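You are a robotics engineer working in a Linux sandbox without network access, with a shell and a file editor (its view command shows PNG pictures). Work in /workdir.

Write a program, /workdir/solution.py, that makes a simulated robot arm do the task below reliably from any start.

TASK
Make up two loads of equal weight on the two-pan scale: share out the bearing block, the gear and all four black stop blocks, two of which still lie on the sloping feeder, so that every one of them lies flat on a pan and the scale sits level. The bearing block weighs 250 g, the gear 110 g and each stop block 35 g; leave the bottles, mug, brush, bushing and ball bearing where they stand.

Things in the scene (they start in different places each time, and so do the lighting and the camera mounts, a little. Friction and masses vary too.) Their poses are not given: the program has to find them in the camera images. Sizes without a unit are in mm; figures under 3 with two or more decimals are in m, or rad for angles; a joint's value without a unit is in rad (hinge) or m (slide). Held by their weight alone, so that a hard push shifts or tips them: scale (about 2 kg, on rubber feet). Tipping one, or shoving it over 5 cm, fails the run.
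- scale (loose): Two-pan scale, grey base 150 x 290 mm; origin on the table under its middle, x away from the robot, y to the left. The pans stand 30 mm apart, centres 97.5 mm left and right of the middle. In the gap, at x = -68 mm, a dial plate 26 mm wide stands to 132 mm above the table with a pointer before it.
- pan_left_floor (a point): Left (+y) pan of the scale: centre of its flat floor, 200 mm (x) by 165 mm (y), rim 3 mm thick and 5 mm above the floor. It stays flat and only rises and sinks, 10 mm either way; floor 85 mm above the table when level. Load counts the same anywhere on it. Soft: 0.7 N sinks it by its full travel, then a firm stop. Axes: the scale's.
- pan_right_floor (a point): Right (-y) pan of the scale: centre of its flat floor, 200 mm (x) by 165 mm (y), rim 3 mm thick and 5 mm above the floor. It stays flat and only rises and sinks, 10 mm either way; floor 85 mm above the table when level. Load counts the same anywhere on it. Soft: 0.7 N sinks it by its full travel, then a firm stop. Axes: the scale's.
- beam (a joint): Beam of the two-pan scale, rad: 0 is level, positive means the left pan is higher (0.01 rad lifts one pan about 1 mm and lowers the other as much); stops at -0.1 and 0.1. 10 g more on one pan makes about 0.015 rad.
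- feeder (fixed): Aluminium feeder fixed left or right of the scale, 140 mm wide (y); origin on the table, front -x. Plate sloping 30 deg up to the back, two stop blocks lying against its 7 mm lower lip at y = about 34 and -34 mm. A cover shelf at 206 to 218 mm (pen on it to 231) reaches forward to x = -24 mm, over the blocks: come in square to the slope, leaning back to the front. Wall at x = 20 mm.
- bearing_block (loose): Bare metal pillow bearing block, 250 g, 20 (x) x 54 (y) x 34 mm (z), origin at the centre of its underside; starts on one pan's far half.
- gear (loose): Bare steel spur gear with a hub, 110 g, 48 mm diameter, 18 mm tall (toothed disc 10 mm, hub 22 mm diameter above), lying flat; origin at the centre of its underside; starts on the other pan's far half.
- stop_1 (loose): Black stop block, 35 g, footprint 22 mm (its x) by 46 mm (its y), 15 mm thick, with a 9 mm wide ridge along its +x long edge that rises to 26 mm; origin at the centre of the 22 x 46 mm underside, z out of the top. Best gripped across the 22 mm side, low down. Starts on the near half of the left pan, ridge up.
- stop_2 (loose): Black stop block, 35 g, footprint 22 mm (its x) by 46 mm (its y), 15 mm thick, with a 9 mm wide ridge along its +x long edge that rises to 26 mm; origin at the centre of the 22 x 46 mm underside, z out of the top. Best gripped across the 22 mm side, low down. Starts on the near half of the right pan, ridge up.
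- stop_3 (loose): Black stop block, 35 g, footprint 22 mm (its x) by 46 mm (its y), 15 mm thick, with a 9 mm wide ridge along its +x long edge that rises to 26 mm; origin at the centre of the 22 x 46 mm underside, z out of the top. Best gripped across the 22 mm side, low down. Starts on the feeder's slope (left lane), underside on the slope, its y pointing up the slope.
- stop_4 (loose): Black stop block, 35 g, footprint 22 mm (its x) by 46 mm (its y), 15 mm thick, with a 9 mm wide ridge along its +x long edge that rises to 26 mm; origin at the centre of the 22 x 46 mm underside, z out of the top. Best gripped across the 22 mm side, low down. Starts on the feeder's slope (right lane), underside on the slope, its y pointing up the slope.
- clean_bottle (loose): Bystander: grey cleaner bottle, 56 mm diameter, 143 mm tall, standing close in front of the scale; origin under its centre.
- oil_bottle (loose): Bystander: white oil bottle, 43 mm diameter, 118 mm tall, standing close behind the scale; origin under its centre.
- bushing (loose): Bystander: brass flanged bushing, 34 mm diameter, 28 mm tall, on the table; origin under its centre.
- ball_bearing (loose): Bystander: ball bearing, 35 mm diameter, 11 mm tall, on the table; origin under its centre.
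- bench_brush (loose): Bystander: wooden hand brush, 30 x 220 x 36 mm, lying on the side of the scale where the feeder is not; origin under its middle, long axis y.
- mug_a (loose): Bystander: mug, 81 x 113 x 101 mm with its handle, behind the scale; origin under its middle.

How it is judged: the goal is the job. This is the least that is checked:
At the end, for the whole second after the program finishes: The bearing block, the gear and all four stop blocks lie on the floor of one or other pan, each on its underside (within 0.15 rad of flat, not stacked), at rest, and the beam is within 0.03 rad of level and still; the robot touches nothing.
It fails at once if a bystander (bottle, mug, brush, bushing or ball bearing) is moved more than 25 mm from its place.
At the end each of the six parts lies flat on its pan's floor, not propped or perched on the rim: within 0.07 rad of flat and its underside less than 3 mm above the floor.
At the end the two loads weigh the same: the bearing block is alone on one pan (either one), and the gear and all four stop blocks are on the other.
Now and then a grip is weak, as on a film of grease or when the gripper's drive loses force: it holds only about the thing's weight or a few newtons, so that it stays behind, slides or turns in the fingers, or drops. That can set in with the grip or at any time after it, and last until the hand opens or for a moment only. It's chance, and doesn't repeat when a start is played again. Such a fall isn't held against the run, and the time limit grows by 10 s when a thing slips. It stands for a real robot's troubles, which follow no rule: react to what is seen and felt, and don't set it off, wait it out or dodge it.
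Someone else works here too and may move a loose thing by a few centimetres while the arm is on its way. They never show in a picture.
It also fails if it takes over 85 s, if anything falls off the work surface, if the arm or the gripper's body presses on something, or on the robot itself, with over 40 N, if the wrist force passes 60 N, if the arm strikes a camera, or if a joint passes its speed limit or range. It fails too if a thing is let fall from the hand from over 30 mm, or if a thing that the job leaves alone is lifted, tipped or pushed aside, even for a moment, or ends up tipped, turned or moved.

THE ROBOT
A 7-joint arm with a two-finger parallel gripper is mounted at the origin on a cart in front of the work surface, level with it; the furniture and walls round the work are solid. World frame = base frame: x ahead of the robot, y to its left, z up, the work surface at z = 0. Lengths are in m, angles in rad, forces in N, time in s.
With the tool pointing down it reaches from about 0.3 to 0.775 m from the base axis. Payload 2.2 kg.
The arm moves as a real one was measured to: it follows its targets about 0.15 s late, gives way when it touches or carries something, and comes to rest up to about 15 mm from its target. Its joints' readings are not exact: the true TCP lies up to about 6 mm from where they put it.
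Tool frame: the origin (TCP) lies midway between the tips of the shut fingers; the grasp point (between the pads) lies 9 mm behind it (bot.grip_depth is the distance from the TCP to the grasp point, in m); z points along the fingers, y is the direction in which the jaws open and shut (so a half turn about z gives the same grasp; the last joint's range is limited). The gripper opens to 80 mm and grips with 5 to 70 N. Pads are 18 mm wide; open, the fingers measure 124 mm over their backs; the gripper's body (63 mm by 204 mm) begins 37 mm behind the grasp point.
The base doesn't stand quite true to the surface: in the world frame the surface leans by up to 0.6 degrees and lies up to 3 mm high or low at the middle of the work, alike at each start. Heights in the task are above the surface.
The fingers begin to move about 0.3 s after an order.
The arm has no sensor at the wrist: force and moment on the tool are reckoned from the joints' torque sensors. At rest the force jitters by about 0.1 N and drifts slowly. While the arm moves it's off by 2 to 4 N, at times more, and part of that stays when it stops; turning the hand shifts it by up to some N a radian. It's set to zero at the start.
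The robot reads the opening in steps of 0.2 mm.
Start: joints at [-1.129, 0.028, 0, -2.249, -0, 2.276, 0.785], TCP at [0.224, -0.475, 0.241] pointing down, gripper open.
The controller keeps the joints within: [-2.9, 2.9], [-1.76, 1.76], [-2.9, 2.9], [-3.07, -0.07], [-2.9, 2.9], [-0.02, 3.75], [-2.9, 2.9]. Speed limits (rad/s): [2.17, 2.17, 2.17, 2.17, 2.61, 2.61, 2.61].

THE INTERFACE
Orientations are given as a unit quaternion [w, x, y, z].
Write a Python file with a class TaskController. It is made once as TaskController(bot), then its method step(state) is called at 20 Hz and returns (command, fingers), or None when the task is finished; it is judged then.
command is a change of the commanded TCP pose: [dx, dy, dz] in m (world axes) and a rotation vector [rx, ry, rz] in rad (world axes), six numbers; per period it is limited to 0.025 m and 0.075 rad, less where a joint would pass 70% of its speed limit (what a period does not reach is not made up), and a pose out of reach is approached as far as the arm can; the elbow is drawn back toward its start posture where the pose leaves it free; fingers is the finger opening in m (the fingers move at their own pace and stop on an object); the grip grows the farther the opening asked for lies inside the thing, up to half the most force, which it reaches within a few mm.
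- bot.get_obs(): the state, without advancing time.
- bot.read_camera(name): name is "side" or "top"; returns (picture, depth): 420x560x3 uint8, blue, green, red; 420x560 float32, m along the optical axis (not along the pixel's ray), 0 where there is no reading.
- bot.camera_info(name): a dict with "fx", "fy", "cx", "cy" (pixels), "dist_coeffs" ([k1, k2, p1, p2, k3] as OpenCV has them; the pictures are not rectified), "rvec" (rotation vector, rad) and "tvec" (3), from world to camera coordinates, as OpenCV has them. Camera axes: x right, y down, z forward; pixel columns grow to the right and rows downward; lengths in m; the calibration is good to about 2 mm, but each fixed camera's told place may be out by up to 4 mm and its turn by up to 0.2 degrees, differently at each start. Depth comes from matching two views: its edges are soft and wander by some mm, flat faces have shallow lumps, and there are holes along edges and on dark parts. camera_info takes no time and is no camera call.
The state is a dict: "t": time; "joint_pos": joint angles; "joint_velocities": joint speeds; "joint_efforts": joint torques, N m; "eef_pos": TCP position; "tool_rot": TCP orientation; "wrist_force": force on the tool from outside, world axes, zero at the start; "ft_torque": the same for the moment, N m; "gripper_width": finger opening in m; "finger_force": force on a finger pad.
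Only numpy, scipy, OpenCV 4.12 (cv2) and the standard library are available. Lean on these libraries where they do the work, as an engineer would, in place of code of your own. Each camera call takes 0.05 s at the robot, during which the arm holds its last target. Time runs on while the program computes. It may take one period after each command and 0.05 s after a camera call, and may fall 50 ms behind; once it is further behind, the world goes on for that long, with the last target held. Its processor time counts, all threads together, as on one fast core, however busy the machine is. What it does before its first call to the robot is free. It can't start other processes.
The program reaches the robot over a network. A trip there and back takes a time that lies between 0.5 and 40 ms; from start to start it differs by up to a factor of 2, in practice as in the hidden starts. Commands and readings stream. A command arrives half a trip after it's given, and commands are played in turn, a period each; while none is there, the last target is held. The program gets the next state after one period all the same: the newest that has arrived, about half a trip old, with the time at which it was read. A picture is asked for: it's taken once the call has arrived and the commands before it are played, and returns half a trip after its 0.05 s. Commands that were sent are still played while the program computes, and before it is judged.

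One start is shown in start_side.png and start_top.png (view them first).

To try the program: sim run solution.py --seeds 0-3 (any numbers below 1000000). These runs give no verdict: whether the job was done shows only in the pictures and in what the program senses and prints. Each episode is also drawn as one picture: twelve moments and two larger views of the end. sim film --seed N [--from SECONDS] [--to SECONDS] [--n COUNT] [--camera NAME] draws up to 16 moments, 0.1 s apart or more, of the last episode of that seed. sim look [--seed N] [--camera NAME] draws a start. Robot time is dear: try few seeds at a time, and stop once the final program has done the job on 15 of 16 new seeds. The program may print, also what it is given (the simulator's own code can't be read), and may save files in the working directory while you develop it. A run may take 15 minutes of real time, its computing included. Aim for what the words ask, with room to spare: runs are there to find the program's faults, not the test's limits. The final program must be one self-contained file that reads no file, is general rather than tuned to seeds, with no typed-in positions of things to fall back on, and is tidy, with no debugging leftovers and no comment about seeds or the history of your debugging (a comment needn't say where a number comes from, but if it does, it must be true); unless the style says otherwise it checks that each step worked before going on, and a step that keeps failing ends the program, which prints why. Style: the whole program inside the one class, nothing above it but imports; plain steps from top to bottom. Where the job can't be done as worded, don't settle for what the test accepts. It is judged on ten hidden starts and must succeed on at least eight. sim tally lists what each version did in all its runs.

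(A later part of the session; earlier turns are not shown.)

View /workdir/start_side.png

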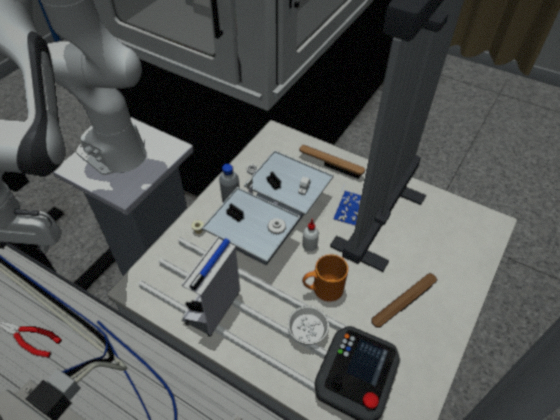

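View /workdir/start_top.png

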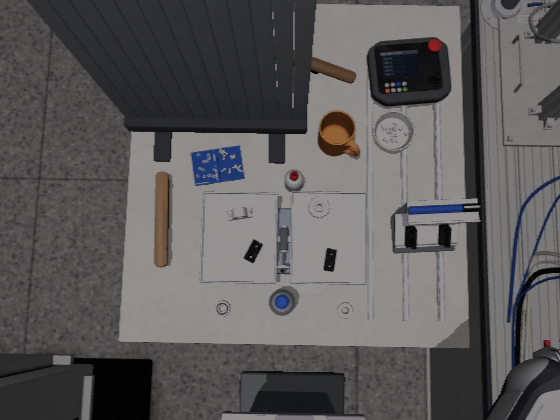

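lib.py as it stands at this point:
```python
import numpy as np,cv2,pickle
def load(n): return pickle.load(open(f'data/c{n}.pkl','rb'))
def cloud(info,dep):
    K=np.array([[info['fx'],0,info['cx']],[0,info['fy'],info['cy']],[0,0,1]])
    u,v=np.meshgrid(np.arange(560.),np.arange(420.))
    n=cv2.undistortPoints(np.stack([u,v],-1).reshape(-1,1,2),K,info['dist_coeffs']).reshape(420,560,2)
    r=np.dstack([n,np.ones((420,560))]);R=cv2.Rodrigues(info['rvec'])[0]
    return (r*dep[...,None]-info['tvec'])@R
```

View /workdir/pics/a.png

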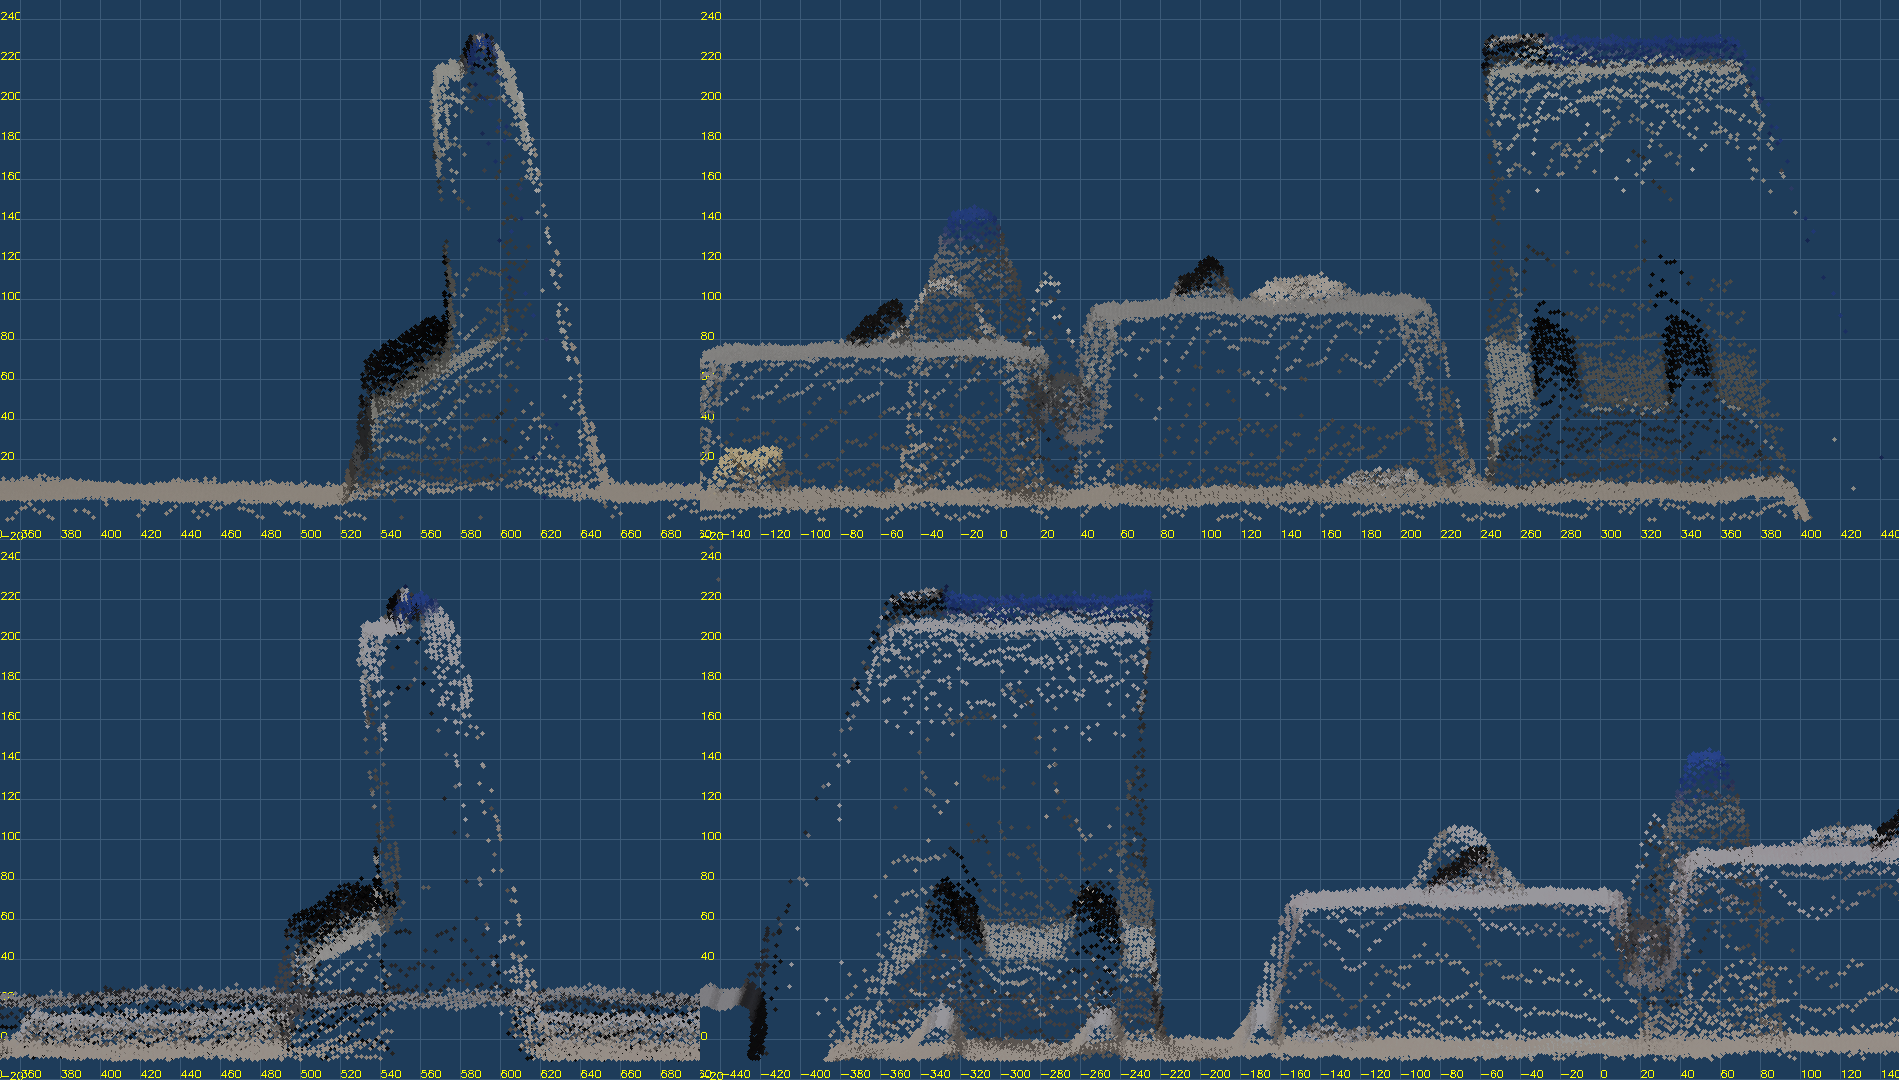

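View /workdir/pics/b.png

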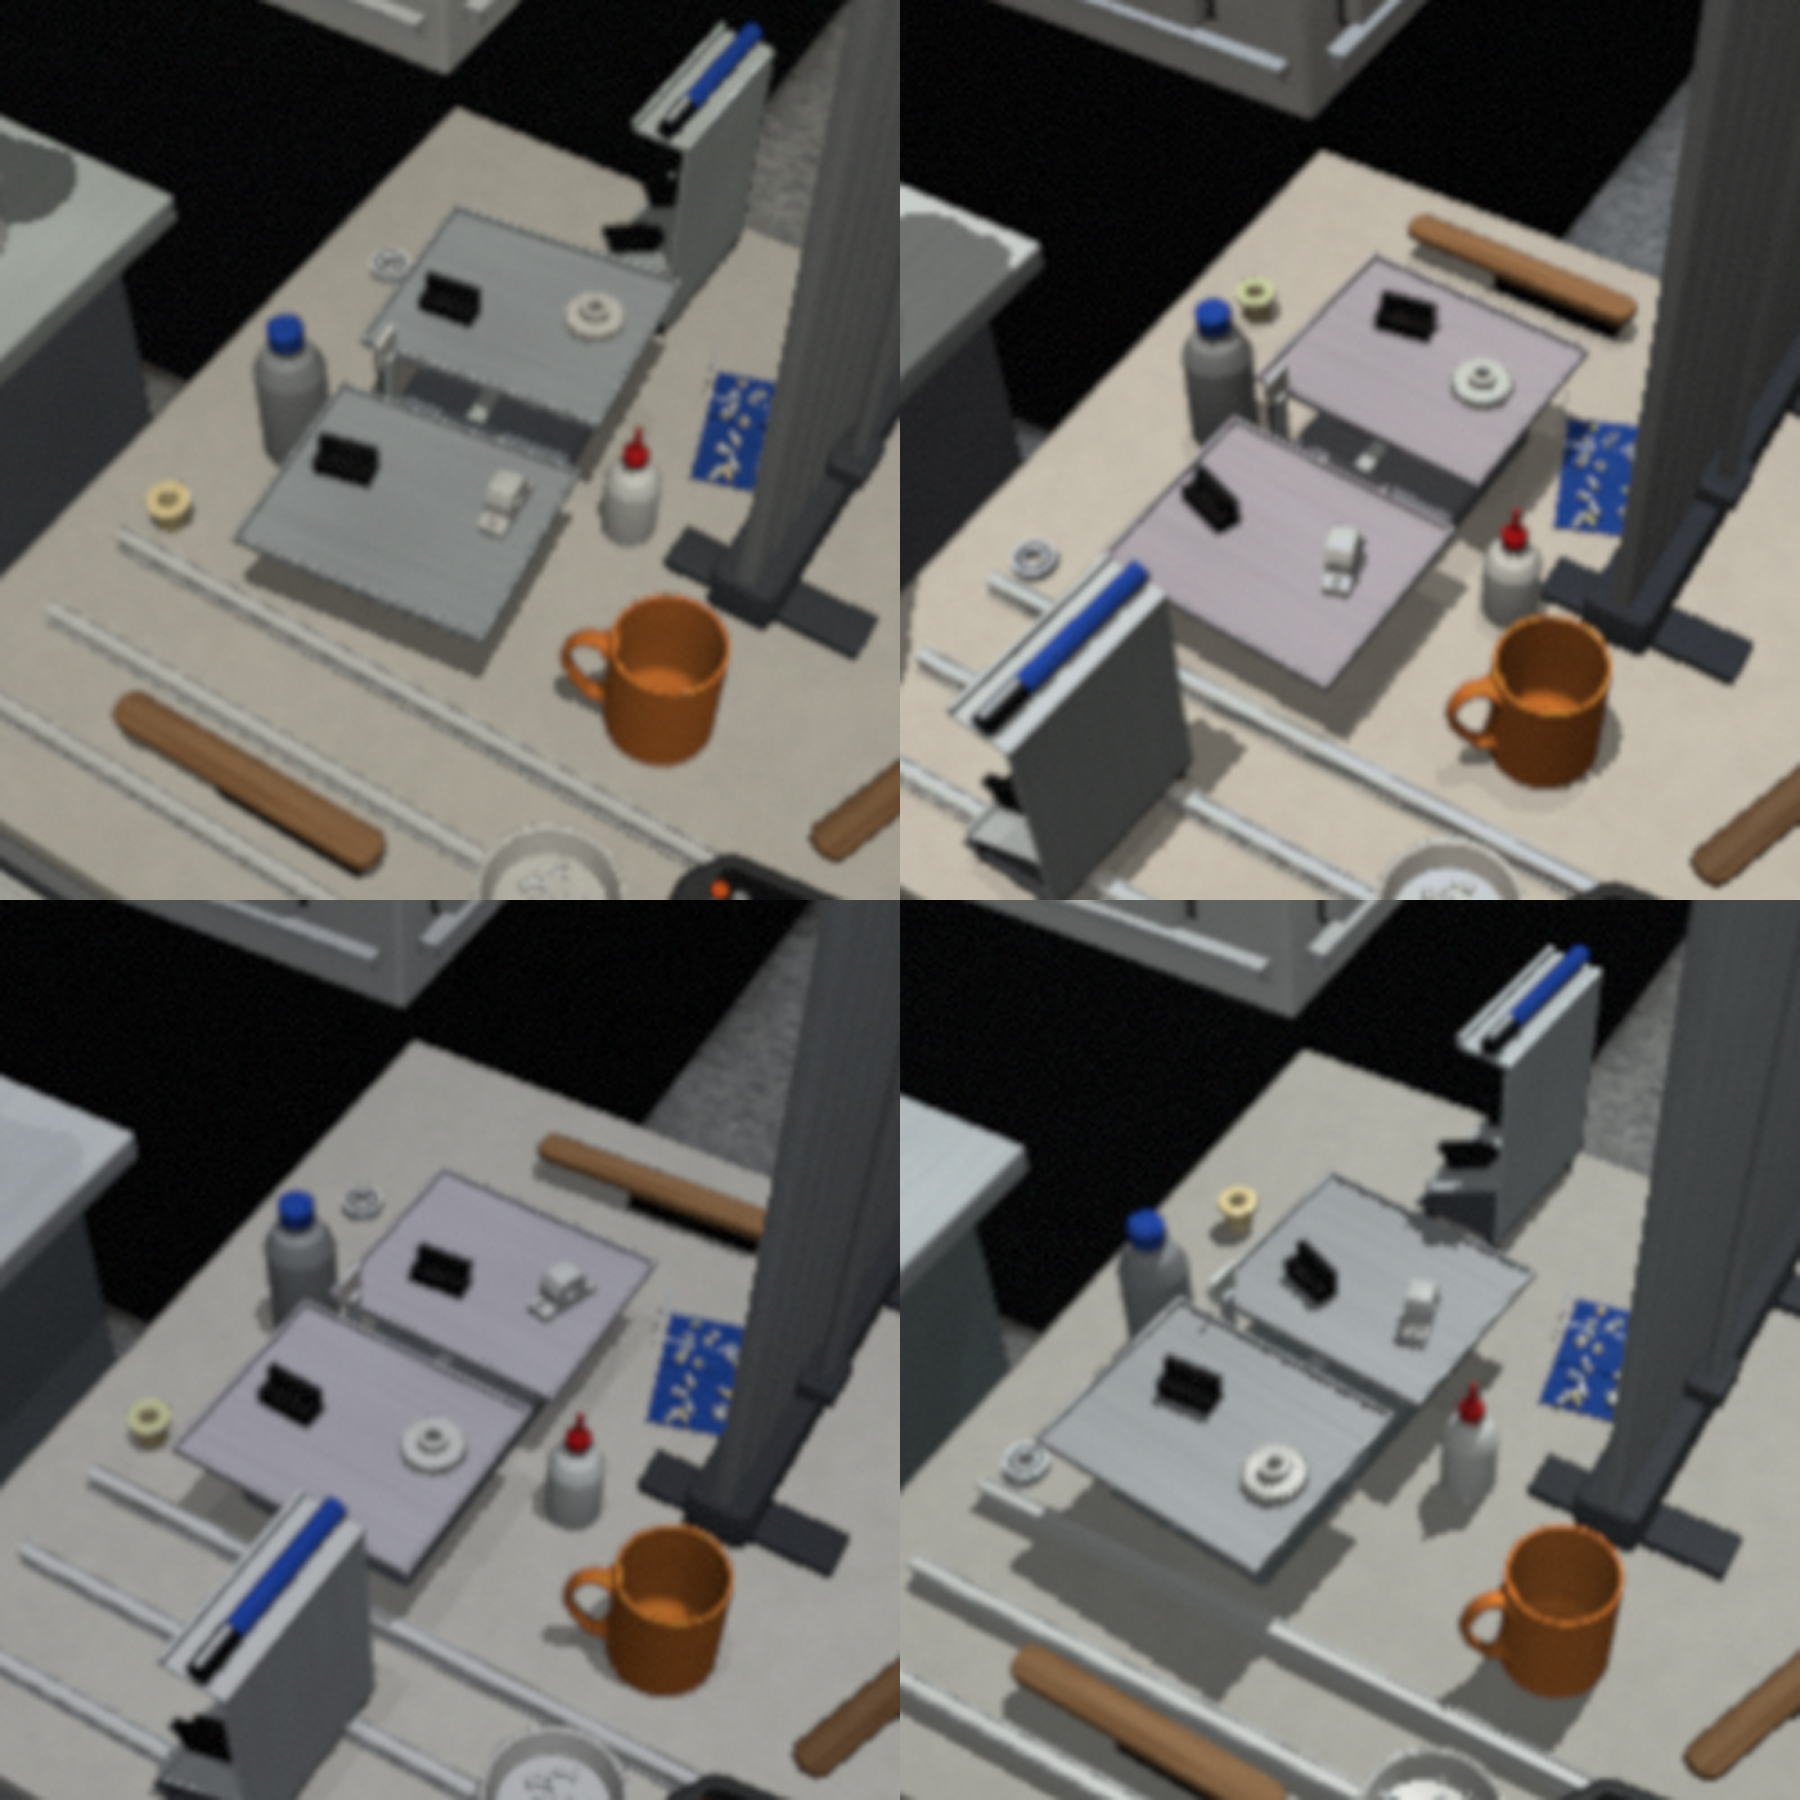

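```bash
cd /workdir; cat > ident.py <<'E'
import numpy as np, pickle, os
from scipy.spatial.transform import Rotation as Ro
class TaskController:
    def __init__(s,bot):
        s.bot=bot;s.g=s.run();s.log=[];s.f=.08;s.pics=[]
    def step(s,st):
        s.st=st
        r=next(s.g,None)
        s.log.append((st,s.p.copy(),s.R.as_quat()))
        if r is None: pickle.dump((s.log,s.pics),open('/workdir/ident.pkl','wb'))
        return r
    def mv(s,p,R,T,w=0.8):
        p0,R0=s.p,s.R;n=int(T*20);rv=(R*R0.inv()).as_rotvec()
        for i in range(1,n+1):
            u=i/n;u=u*u*(3-2*u)
            pn=p0+(np.array(p)-p0)*u;Rn=Ro.from_rotvec(rv*u)*R0
            d=np.r_[pn-s.p,(Rn*s.R.inv()).as_rotvec()];s.p,s.R=pn,Rn
            yield d,s.f
        for i in range(int(w*20)): yield np.zeros(6),s.f
    def snap(s):
        s.pics.append({'st':s.st,**{c:[s.bot.read_camera(c) for i in range(2)] for c in('top','side')},**{c+'_info':s.bot.camera_info(c) for c in('top','side')}})
    def run(s):
        s.p=s.st['eef_pos'].copy();s.R=Ro.from_quat(s.st['tool_rot'],scalar_first=True)
        D=Ro.from_euler('x',np.pi)
        yield from s.mv([.35,-.1,.22],D,2);s.snap()
        yield from s.mv([.49,-.07,.17],D,1);s.snap()
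        s.f=.04
        yield from s.mv([.49,-.07,.13],D,2)
        yield from s.mv([.49,-.07,.134],D,.2)
        yield from s.mv([.49,-.066,.134],D,.2)
        yield from s.mv([.49,-.07,.25],D,1)
        s.f=0
        yield from s.mv([.52,0,.25],Ro.from_euler('y',-1.0)*D,2);s.snap()
        s.f=.05
        yield from s.mv([.45,0.1,.25],Ro.from_euler('y',-.52)*D,1)
        yield from s.mv([.47,0.28,.2],Ro.from_euler('y',-.52)*D,1.2);s.snap()
E
sim run ident.py --seeds 1; cat > v3.py <<'E'
from lib import *
from scipy.spatial.transform import Rotation as Ro
np.set_printoptions(precision=1,suppress=True,linewidth=200)
log,pics=pickle.load(open('ident.pkl','rb'))
for st,p,q in log[::3]:
    print('%.2f'%st['t'],p*1e3,(st['eef_pos']-p)*1e3,np.degrees((Ro.from_quat(st['tool_rot'],scalar_first=True)*Ro.from_quat(q).inv()).as_rotvec()),st['wrist_force'],round(st['gripper_width']*1e3,1),round(st['finger_force'],1))
cv2.imwrite('pics/a.png',np.vstack([np.hstack([cv2.resize(d[c][0][0][a],None,fx=1.6,fy=1.6) for d in pics]) for c,a in(('top',np.s_[120:420,100:400]),('side',np.s_[20:320,100:400]))]))
E
python3 v3.py
```

View /workdir/pics/a.png

```text
seed 1: ran (20.25 s, 0.06 s of it while the program computed)
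  peaks (forces smoothed over 0.04 s; joint_speed as a share of its limit): {'wrist_N': 1.16, 'joint_speed': 0.71}
seed 1 drawn, picture: /workdir/pics/film_9_1.png
1 run
0.00 [ 224.7 -473.8  239.8] [-0.2 -0.7  0. ] [ 0.   0.  -0.1] [0. 0. 0.] 80.6 0.0
0.14 [ 228.  -464.   239.2] [ -3.5 -10.5   0.6] [ 0.   0.  -1.8] [ 0.  -0.1 -0. ] 80.6 0.0
0.29 [ 234.6 -444.1  238.2] [ -8.9 -28.8   0.6] [ 0.1  0.1 -5. ] [-0.5  0.4  0.5] 80.6 0.0
0.44 [ 244.1 -416.   236.7] [-10.8 -44.5  -2.7] [ 0.8  0.5 -7.9] [-0.8  0.6 -0.4] 80.1 0.0
0.59 [ 255.6 -381.6  234.9] [-11.4 -54.2  -3.6] [  1.4   1.  -10. ] [ 0.3 -0.9 -0.7] 80.0 0.0
0.74 [ 268.6 -342.7  232.8] [-13.4 -59.9  -1.9] [  1.6   1.6 -11.3] [-0.8  0.8 -0.3] 80.0 0.0
0.89 [ 282.5 -301.3  230.6] [-14.9 -62.7  -0.7] [  1.5   2.1 -12.2] [1.1 1.5 0.2] 80.0 0.0
1.04 [ 296.6 -259.3  228.4] [-15.1 -62.7  -0.6] [  1.3   2.3 -12.5] [ 1.5 -0.2  0.5] 80.0 0.0
1.19 [ 310.3 -218.5  226.3] [-14.9 -60.1  -0.4] [  1.1   2.3 -12.3] [0.9 2.1 0.6] 80.0 0.0
1.34 [ 322.9 -180.9  224.3] [-14.3 -55.1   0.1] [  0.9   2.3 -11.7] [1.8 0.6 0.5] 80.0 0.0
1.49 [ 333.8 -148.3  222.6] [-13.2 -47.6   0.6] [  0.5   2.2 -10.4] [1.6 2.  1.1] 80.0 0.0
1.64 [ 342.4 -122.8  221.2] [-11.3 -38.    0.9] [ 0.2  2.  -8.7] [1.  3.7 0.7] 80.0 0.0
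1.79 [ 348.  -106.   220.3] [ -8.3 -26.1   0.9] [ 0.   1.8 -6.4] [-0.   4.2 -0.5] 80.0 0.0
1.94 [ 350. -100.  220.] [ -4.  -11.9   0.3] [-0.1  1.7 -3.6] [2.7 4.  1. ] 80.0 0.0
2.09 [ 350. -100.  220.] [-0.8 -1.4 -0. ] [-0.2  1.6 -1.5] [ 1.6  3.6 -1.3] 80.0 0.0
2.24 [ 350. -100.  220.] [-0.2  0.3 -0.1] [-0.2  1.5 -0.9] [ 1.1  2.8 -1.3] 80.0 0.0
2.39 [ 350. -100.  220.] [-0.4 -0.4  0. ] [ 0.   1.4 -0.9] [ 0.8  3.4 -1.5] 80.0 0.0
2.54 [ 350. -100.  220.] [-0.3  0.1  0.2] [ 0.3  1.3 -0.9] [ 0.3  3.9 -1.7] 80.0 0.0
2.69 [ 350. -100.  220.] [-0.2  0.8  0.3] [ 0.5  1.2 -0.9] [ 0.5  3.9 -1.6] 80.0 0.0
3.12 [353.9 -99.2 218.6] [-4.2  0.4  1.9] [ 0.7  1.1 -0.7] [ 0.   4.3 -1.5] 80.0 0.0
3.27 [371.9 -95.3 212.2] [-21.6  -3.3   8.5] [ 0.7  1.  -0.6] [-0.3  3.8 -1.4] 80.0 0.0
3.42 [399.3 -89.4 202.4] [-42.9  -6.7  17.1] [0.4 0.1 0.1] [-0.3  4.3  0.3] 80.0 0.0
3.57 [430.5 -82.8 191.3] [-55.7  -8.1  24.1] [ 0.1 -0.8  0.7] [ 0.9  3.7 -0.2] 80.0 0.0
3.72 [459.8 -76.5 180.8] [-55.6  -7.4  26.1] [-0.  -1.   0.9] [ 0.8  4.  -0.6] 80.0 0.0
3.87 [481.5 -71.8 173. ] [-45.1  -5.4  20.9] [ 0.1 -0.7  0.9] [0.7 3.8 0.3] 80.0 0.0
4.02 [490. -70. 170.] [-25.7  -2.3  10.6] [ 0.5 -0.2  0.9] [ 1.   4.2 -0.3] 80.0 0.0
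4.17 [490. -70. 170.] [-7.8  1.3  1.2] [0.8 0.2 0.9] [ 2.   4.1 -0.6] 80.0 0.0
4.32 [490. -70. 170.] [-2.5  1.6 -2.1] [0.9 0.3 0.8] [ 1.2  3.8 -0.5] 80.0 0.0
4.47 [490. -70. 170.] [-2.4  0.7 -1.9] [0.9 0.3 0.8] [ 0.   3.6 -1.2] 80.0 0.0
4.62 [490. -70. 170.] [-2.3  0.9 -2. ] [0.8 0.3 0.8] [-0.1  3.5 -1.1] 80.0 0.0
4.77 [490. -70. 170.] [-2.4  0.9 -2.1] [0.8 0.4 0.8] [-0.1  4.  -0.9] 80.0 0.0
5.18 [490.  -70.  169.7] [-2.3  0.8 -1.8] [0.7 0.4 0.8] [ 0.   3.7 -0.1] 80.0 0.0
5.33 [490.  -70.  168.3] [-2.3  0.7 -0.4] [0.7 0.4 0.8] [ 0.   4.  -0.3] 80.0 0.0
5.48 [490.  -70.  165.8] [-2.4  0.6  2. ] [0.7 0.4 0.8] [0.  3.7 0. ] 78.9 0.0
5.63 [490.  -70.  162.6] [-2.4  0.5  5.2] [0.7 0.4 0.8] [0.1 3.6 0.3] 66.0 0.0
5.78 [490.  -70.  158.7] [-2.9  0.6  7.6] [0.7 0.6 0.8] [0.5 2.7 0.7] 51.1 0.0
5.93 [490.  -70.  154.5] [-3.4  0.7  8.3] [0.7 0.8 0.8] [0.  3.9 0.5] 40.7 0.0
6.08 [490. -70. 150.] [-3.1  0.7  8.4] [0.8 0.8 0.8] [1.1 3.4 1.1] 40.0 0.0
6.23 [490.  -70.  145.5] [-2.8  0.7  8.2] [0.8 0.9 0.8] [-0.2  4.1  0. ] 40.0 0.0
6.38 [490.  -70.  141.3] [-2.4  0.7  8.1] [0.9 0.9 0.8] [-0.7  3.5 -0.1] 40.0 0.0
6.53 [490.  -70.  137.4] [-2.1  0.7  7.5] [0.9 0.9 0.8] [ 1.5  3.7 -0.1] 40.0 0.0
6.68 [490.  -70.  134.2] [-2.   0.7  6.6] [0.9 0.9 0.7] [1.7 4.3 0.4] 40.0 0.0
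6.83 [490.  -70.  131.7] [-1.9  0.8  5.4] [0.9 0.9 0.7] [1.8 4.6 0.3] 40.0 0.0
6.98 [490.  -70.  130.3] [-1.8  0.7  4. ] [0.9 0.9 0.7] [3.1 4.5 0.5] 40.0 0.0
7.13 [490. -70. 130.] [-1.6  0.7  2.4] [0.9 0.9 0.7] [2.3 3.4 0.8] 40.0 0.0
7.28 [490. -70. 130.] [-1.6  0.6  1.5] [0.9 0.9 0.7] [2.  3.2 0.4] 40.0 0.0
7.43 [490. -70. 130.] [-1.5  0.6  1.5] [0.9 0.9 0.7] [1.9 3.2 0.7] 40.0 0.0
7.58 [490. -70. 130.] [-1.5  0.5  1.5] [0.8 0.9 0.8] [1.5 3.1 0.7] 40.0 0.0
7.73 [490. -70. 130.] [-1.5  0.5  1.4] [0.8 0.9 0.8] [1.8 3.3 0.8] 40.0 0.0
7.88 [490. -70. 130.] [-1.6  0.4  1.4] [0.8 0.9 0.8] [1.8 3.  0.9] 40.0 0.0
8.03 [490.  -70.  133.4] [-1.6  0.4 -2. ] [0.7 0.9 0.8] [2.1 2.8 1. ] 40.0 0.0
8.18 [490. -70. 134.] [-1.6  0.3 -2.6] [0.7 0.9 0.8] [2.3 3.  1.2] 40.0 0.0
8.33 [490. -70. 134.] [-1.5  0.3 -2.6] [0.7 0.9 0.8] [2.1 3.  1.2] 40.0 0.0
8.48 [490. -70. 134.] [-1.5  0.3 -2.6] [0.7 0.9 0.8] [1.9 3.  1.1] 40.0 0.0
8.63 [490. -70. 134.] [-1.6  0.2 -2.6] [0.6 0.9 0.8] [1.6 3.1 1.4] 40.0 0.0
8.78 [490. -70. 134.] [-1.5  0.2 -2.6] [0.6 0.9 0.8] [1.6 3.2 1.2] 40.0 0.0
8.93 [490.  -69.4 134. ] [-1.6 -0.4 -2.7] [0.6 0.9 0.8] [1.5 3.1 1.3] 40.0 0.0
9.08 [490. -66. 134.] [-1.6 -3.8 -2.7] [0.6 0.9 0.8] [1.7 2.8 1.2] 40.0 0.0
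9.23 [490. -66. 134.] [-1.3 -1.6 -2.7] [0.6 0.9 1. ] [1.9 3.2 1.3] 40.0 0.0
9.38 [490. -66. 134.] [-0.9  0.7 -2.7] [0.6 0.9 1.1] [0.9 4.1 0.8] 40.0 0.0
9.53 [490. -66. 134.] [-1.   0.1 -2.7] [0.5 0.9 1. ] [1.2 3.8 0.9] 40.0 0.0
9.68 [490. -66. 134.] [-1.1 -0.4 -2.7] [0.5 1.  1. ] [1.4 4.1 1.2] 40.0 0.0
9.83 [490. -66. 134.] [-1.1 -0.2 -2.7] [0.5 1.  1. ] [1.1 4.  1.4] 40.0 0.0
9.98 [490.  -66.1 137.2] [-1.1 -0.  -5.9] [0.5 1.  1. ] [0.8 4.1 1.2] 40.0 0.0
10.13 [490.  -66.6 152.1] [ -1.    0.3 -20.6] [0.5 0.9 1. ] [1.  3.7 1.1] 40.0 0.0
10.28 [490.  -67.4 174.8] [  1.6   0.4 -37. ] [0.3 0.2 1. ] [ 1.3  3.2 -0.8] 40.0 0.0
10.43 [490.  -68.3 200.7] [  6.   -0.1 -44.3] [ 0.  -1.   0.9] [ 1.8  4.2 -0.1] 40.0 0.0
10.58 [490.  -69.1 224.9] [  6.9  -0.5 -41.2] [-0.1 -1.2  0.9] [ 2.   4.2 -1.2] 40.0 0.0
10.73 [490.  -69.8 243. ] [  6.   -0.9 -30.8] [-0.3 -1.3  0.8] [2.5 3.  0.3] 40.0 0.0
10.88 [490. -70. 250.] [  4.3  -1.2 -15.3] [-0.4 -1.4  0.7] [3.6 3.5 0.2] 40.0 0.0
11.03 [490. -70. 250.] [ 3.  -1.5 -2.8] [-0.4 -1.3  0.6] [2.4 4.5 0.2] 40.0 0.0
11.18 [490. -70. 250.] [ 2.1 -1.4 -1.3] [-0.4 -1.2  0.6] [ 2.2  4.1 -0.7] 40.0 0.0
11.33 [490. -70. 250.] [ 1.9 -1.4 -1.4] [-0.4 -1.2  0.6] [ 2.2  3.5 -0.9] 40.0 0.0
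11.48 [490. -70. 250.] [ 1.9 -1.4 -1.4] [-0.4 -1.2  0.6] [ 2.3  3.4 -0.8] 40.0 0.0
11.63 [490. -70. 250.] [ 1.9 -1.4 -1.4] [-0.4 -1.2  0.6] [ 2.3  3.5 -0.8] 40.0 0.0
11.78 [490.2 -69.5 250. ] [ 1.7 -1.8 -1.4] [-0.4 -0.7  0.6] [ 2.3  3.3 -1.1] 40.0 0.0
11.93 [491.3 -67.  250. ] [ 0.7 -4.3 -1.4] [-0.4  1.3  0.6] [ 2.3  3.1 -0.9] 40.0 0.0
12.08 [493.1 -62.7 250. ] [-1.  -7.5 -1.4] [-0.4  4.8  0.7] [ 2.2  2.4 -0.4] 38.9 0.0
12.23 [495.6 -57.  250. ] [ -0.2 -10.4  -2.1] [-0.5  8.   0.9] [0.9 4.1 0.7] 26.0 0.0
12.38 [498.5 -50.3 250. ] [  0.7 -11.9  -4.1] [-0.6  9.8  0.9] [ 1.2  2.6 -0.2] 10.9 0.0
12.53 [501.7 -42.8 250. ] [  0.4 -12.5  -4.8] [-0.5 10.9  0.6] [0.9 3.7 1.8] 0.8 0.0
12.68 [505. -35. 250.] [ -0.5 -12.2  -4.7] [-0.4 11.4  0.2] [0.3 3.5 2.1] 0.5 0.0
12.83 [508.3 -27.2 250. ] [ -1.3 -10.4  -4.7] [-0.  11.4 -0.2] [2.1 2.5 0.7] 0.5 0.0
12.98 [511.5 -19.7 250. ] [-3.  -8.8 -3.6] [ 0.4 10.9 -0.1] [1.6 1.7 0.7] 0.5 0.0
13.13 [514.4 -13.  250. ] [-6.4 -9.9 -0.9] [ 0.5 11.3  0.1] [-0.6  2.7  1.4] 0.5 0.0
13.28 [516.9  -7.3 250. ] [ -7.  -13.4   1. ] [ 0.7 12.9  0.1] [0.4 4.3 1.8] 0.5 0.0
13.43 [518.7  -3.  250. ] [ -6.5 -16.5   1.7] [-0.2 13.1  0.6] [0.4 3.4 2.5] 0.5 0.0
13.58 [519.8  -0.5 250. ] [ -7.3 -13.4   1.1] [-0.3 11.4  0.7] [-0.8  3.1  0.9] 0.5 0.0
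13.73 [520.   0. 250.] [-6.5 -9.4  0.3] [-0.4  9.   0.6] [-1.1  4.5  0.3] 0.5 0.0
13.88 [520.   0. 250.] [-5.  -8.1 -1.4] [-0.6  7.7  0.5] [-0.6  4.5 -0.5] 0.5 0.0
14.03 [520.   0. 250.] [-4.7 -8.3 -2.1] [-0.8  7.5  0.4] [-1.1  4.7 -0.3] 0.5 0.0
14.18 [520.   0. 250.] [-4.6 -8.6 -1.9] [-0.8  7.4  0.4] [-0.6  4.4  0.2] 0.5 0.0
14.33 [520.   0. 250.] [-4.6 -8.6 -1.8] [-0.8  7.4  0.4] [-0.8  4.4  0.1] 0.5 0.0
14.48 [520.   0. 250.] [-4.6 -8.6 -1.8] [-0.8  7.4  0.4] [-1.1  4.8 -0. ] 0.5 0.0
14.91 [515.7   6.1 250. ] [ -0.4 -14.7  -1.8] [-0.8  5.7  0.4] [-1.   4.7  0.1] 0.5 0.0
15.06 [504.9  21.6 250. ] [ 10.5 -29.2  -1.8] [-0.6  1.4  0.3] [-0.9  3.6 -0.4] 0.5 0.0
15.21 [490.2  42.5 250. ] [ 22.2 -41.   -4.1] [-0.7 -2.9 -0.8] [-0.4  2.6 -0.3] 5.2 0.0
15.36 [474.6  64.8 250. ] [ 30.1 -48.6  -4.8] [-1.  -6.3 -1. ] [0.7 3.4 1.3] 19.5 0.0
15.51 [460.9  84.4 250. ] [ 37.4 -65.   -1. ] [-1.5 -9.6 -1.4] [0.2 3.  0.3] 34.5 0.0
15.66 [452.   97.2 250. ] [ 42.9 -82.    4.2] [ -2.3 -11.9  -1.8] [-1.   3.2  0.1] 48.0 0.0
15.81 [450. 100. 250.] [ 41.4 -90.3   6.5] [ -3.1 -11.7  -2.2] [-0.6  4.3 -0.2] 49.9 0.0
15.96 [450. 100. 250.] [ 38.9 -93.5   8.8] [ -3.5 -11.1  -2.1] [-2.7  3.9  0.4] 50.0 0.0
16.11 [450. 100. 250.] [ 42.  -92.1  10.2] [ -3.3 -11.2  -1.8] [-1.8  2.2  2.2] 50.0 0.0
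16.26 [450. 100. 250.] [ 42.4 -91.9   7.6] [ -3.3 -10.9  -1.9] [-2.   3.1  1.7] 50.0 0.0
16.41 [450. 100. 250.] [ 42.4 -91.8   6.9] [ -3.3 -10.8  -1.9] [-1.8  3.   2. ] 50.0 0.0
16.56 [450. 100. 250.] [ 42.5 -91.3   7. ] [ -3.3 -10.8  -1.9] [-1.7  3.3  1.4] 50.0 0.0
16.71 [450.9 107.7 247.9] [ 41.7 -98.9   9.1] [ -3.2 -10.8  -1.9] [-1.9  3.4  1.8] 50.0 0.0
16.86 [453.1 128.1 242.2] [  39.6 -116.7   14.6] [ -3.2 -10.8  -1.5] [-1.6  3.9  1.4] 50.0 0.0
17.01 [456.3 157.  234.2] [  40.  -130.1   20.9] [ -2.5 -10.8  -0.5] [-0.4  1.7  1.9] 50.0 0.0
17.16 [460. 190. 225.] [  36.  -135.1   21.3] [ -1.6 -10.3   0.2] [-0.4  3.5  2.3] 50.0 0.0
17.31 [463.7 223.  215.8] [  32.6 -134.2   22.5] [ -1.5 -10.2   0.7] [ 0.4  2.7 -0.5] 50.0 0.0
17.46 [466.9 251.9 207.8] [  33.6 -128.8   22.5] [ -1.6 -10.3   1.3] [0.2 4.1 2.5] 50.0 0.0
17.61 [469.1 272.3 202.1] [  35.4 -118.7   18.6] [ -1.8 -10.3   1.5] [-0.7  3.9  0.9] 50.0 0.0
17.76 [470. 280. 200.] [  38.3 -102.1   12.4] [ -1.8 -10.3   1.1] [-0.6  5.4  1.1] 50.0 0.0
17.91 [470. 280. 200.] [ 40.9 -87.9   6.5] [ -2.  -10.3   0.6] [-0.3  4.5  1.3] 50.0 0.0
18.06 [470. 280. 200.] [ 43.2 -86.9   4.3] [ -2.1 -10.3   0. ] [-0.7  3.8  0.6] 50.0 0.0
18.21 [470. 280. 200.] [ 44.6 -89.5   4.9] [ -2.2 -10.4  -0.4] [-0.5  2.1  1.8] 50.0 0.0
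18.36 [470. 280. 200.] [ 44.4 -89.4   5.1] [ -2.3 -10.5  -0.5] [-0.7  2.2  2.1] 50.0 0.0
18.51 [470. 280. 200.] [ 44.1 -89.1   5.1] [ -2.4 -10.5  -0.5] [-1.2  2.2  1.9] 50.0 0.0
```

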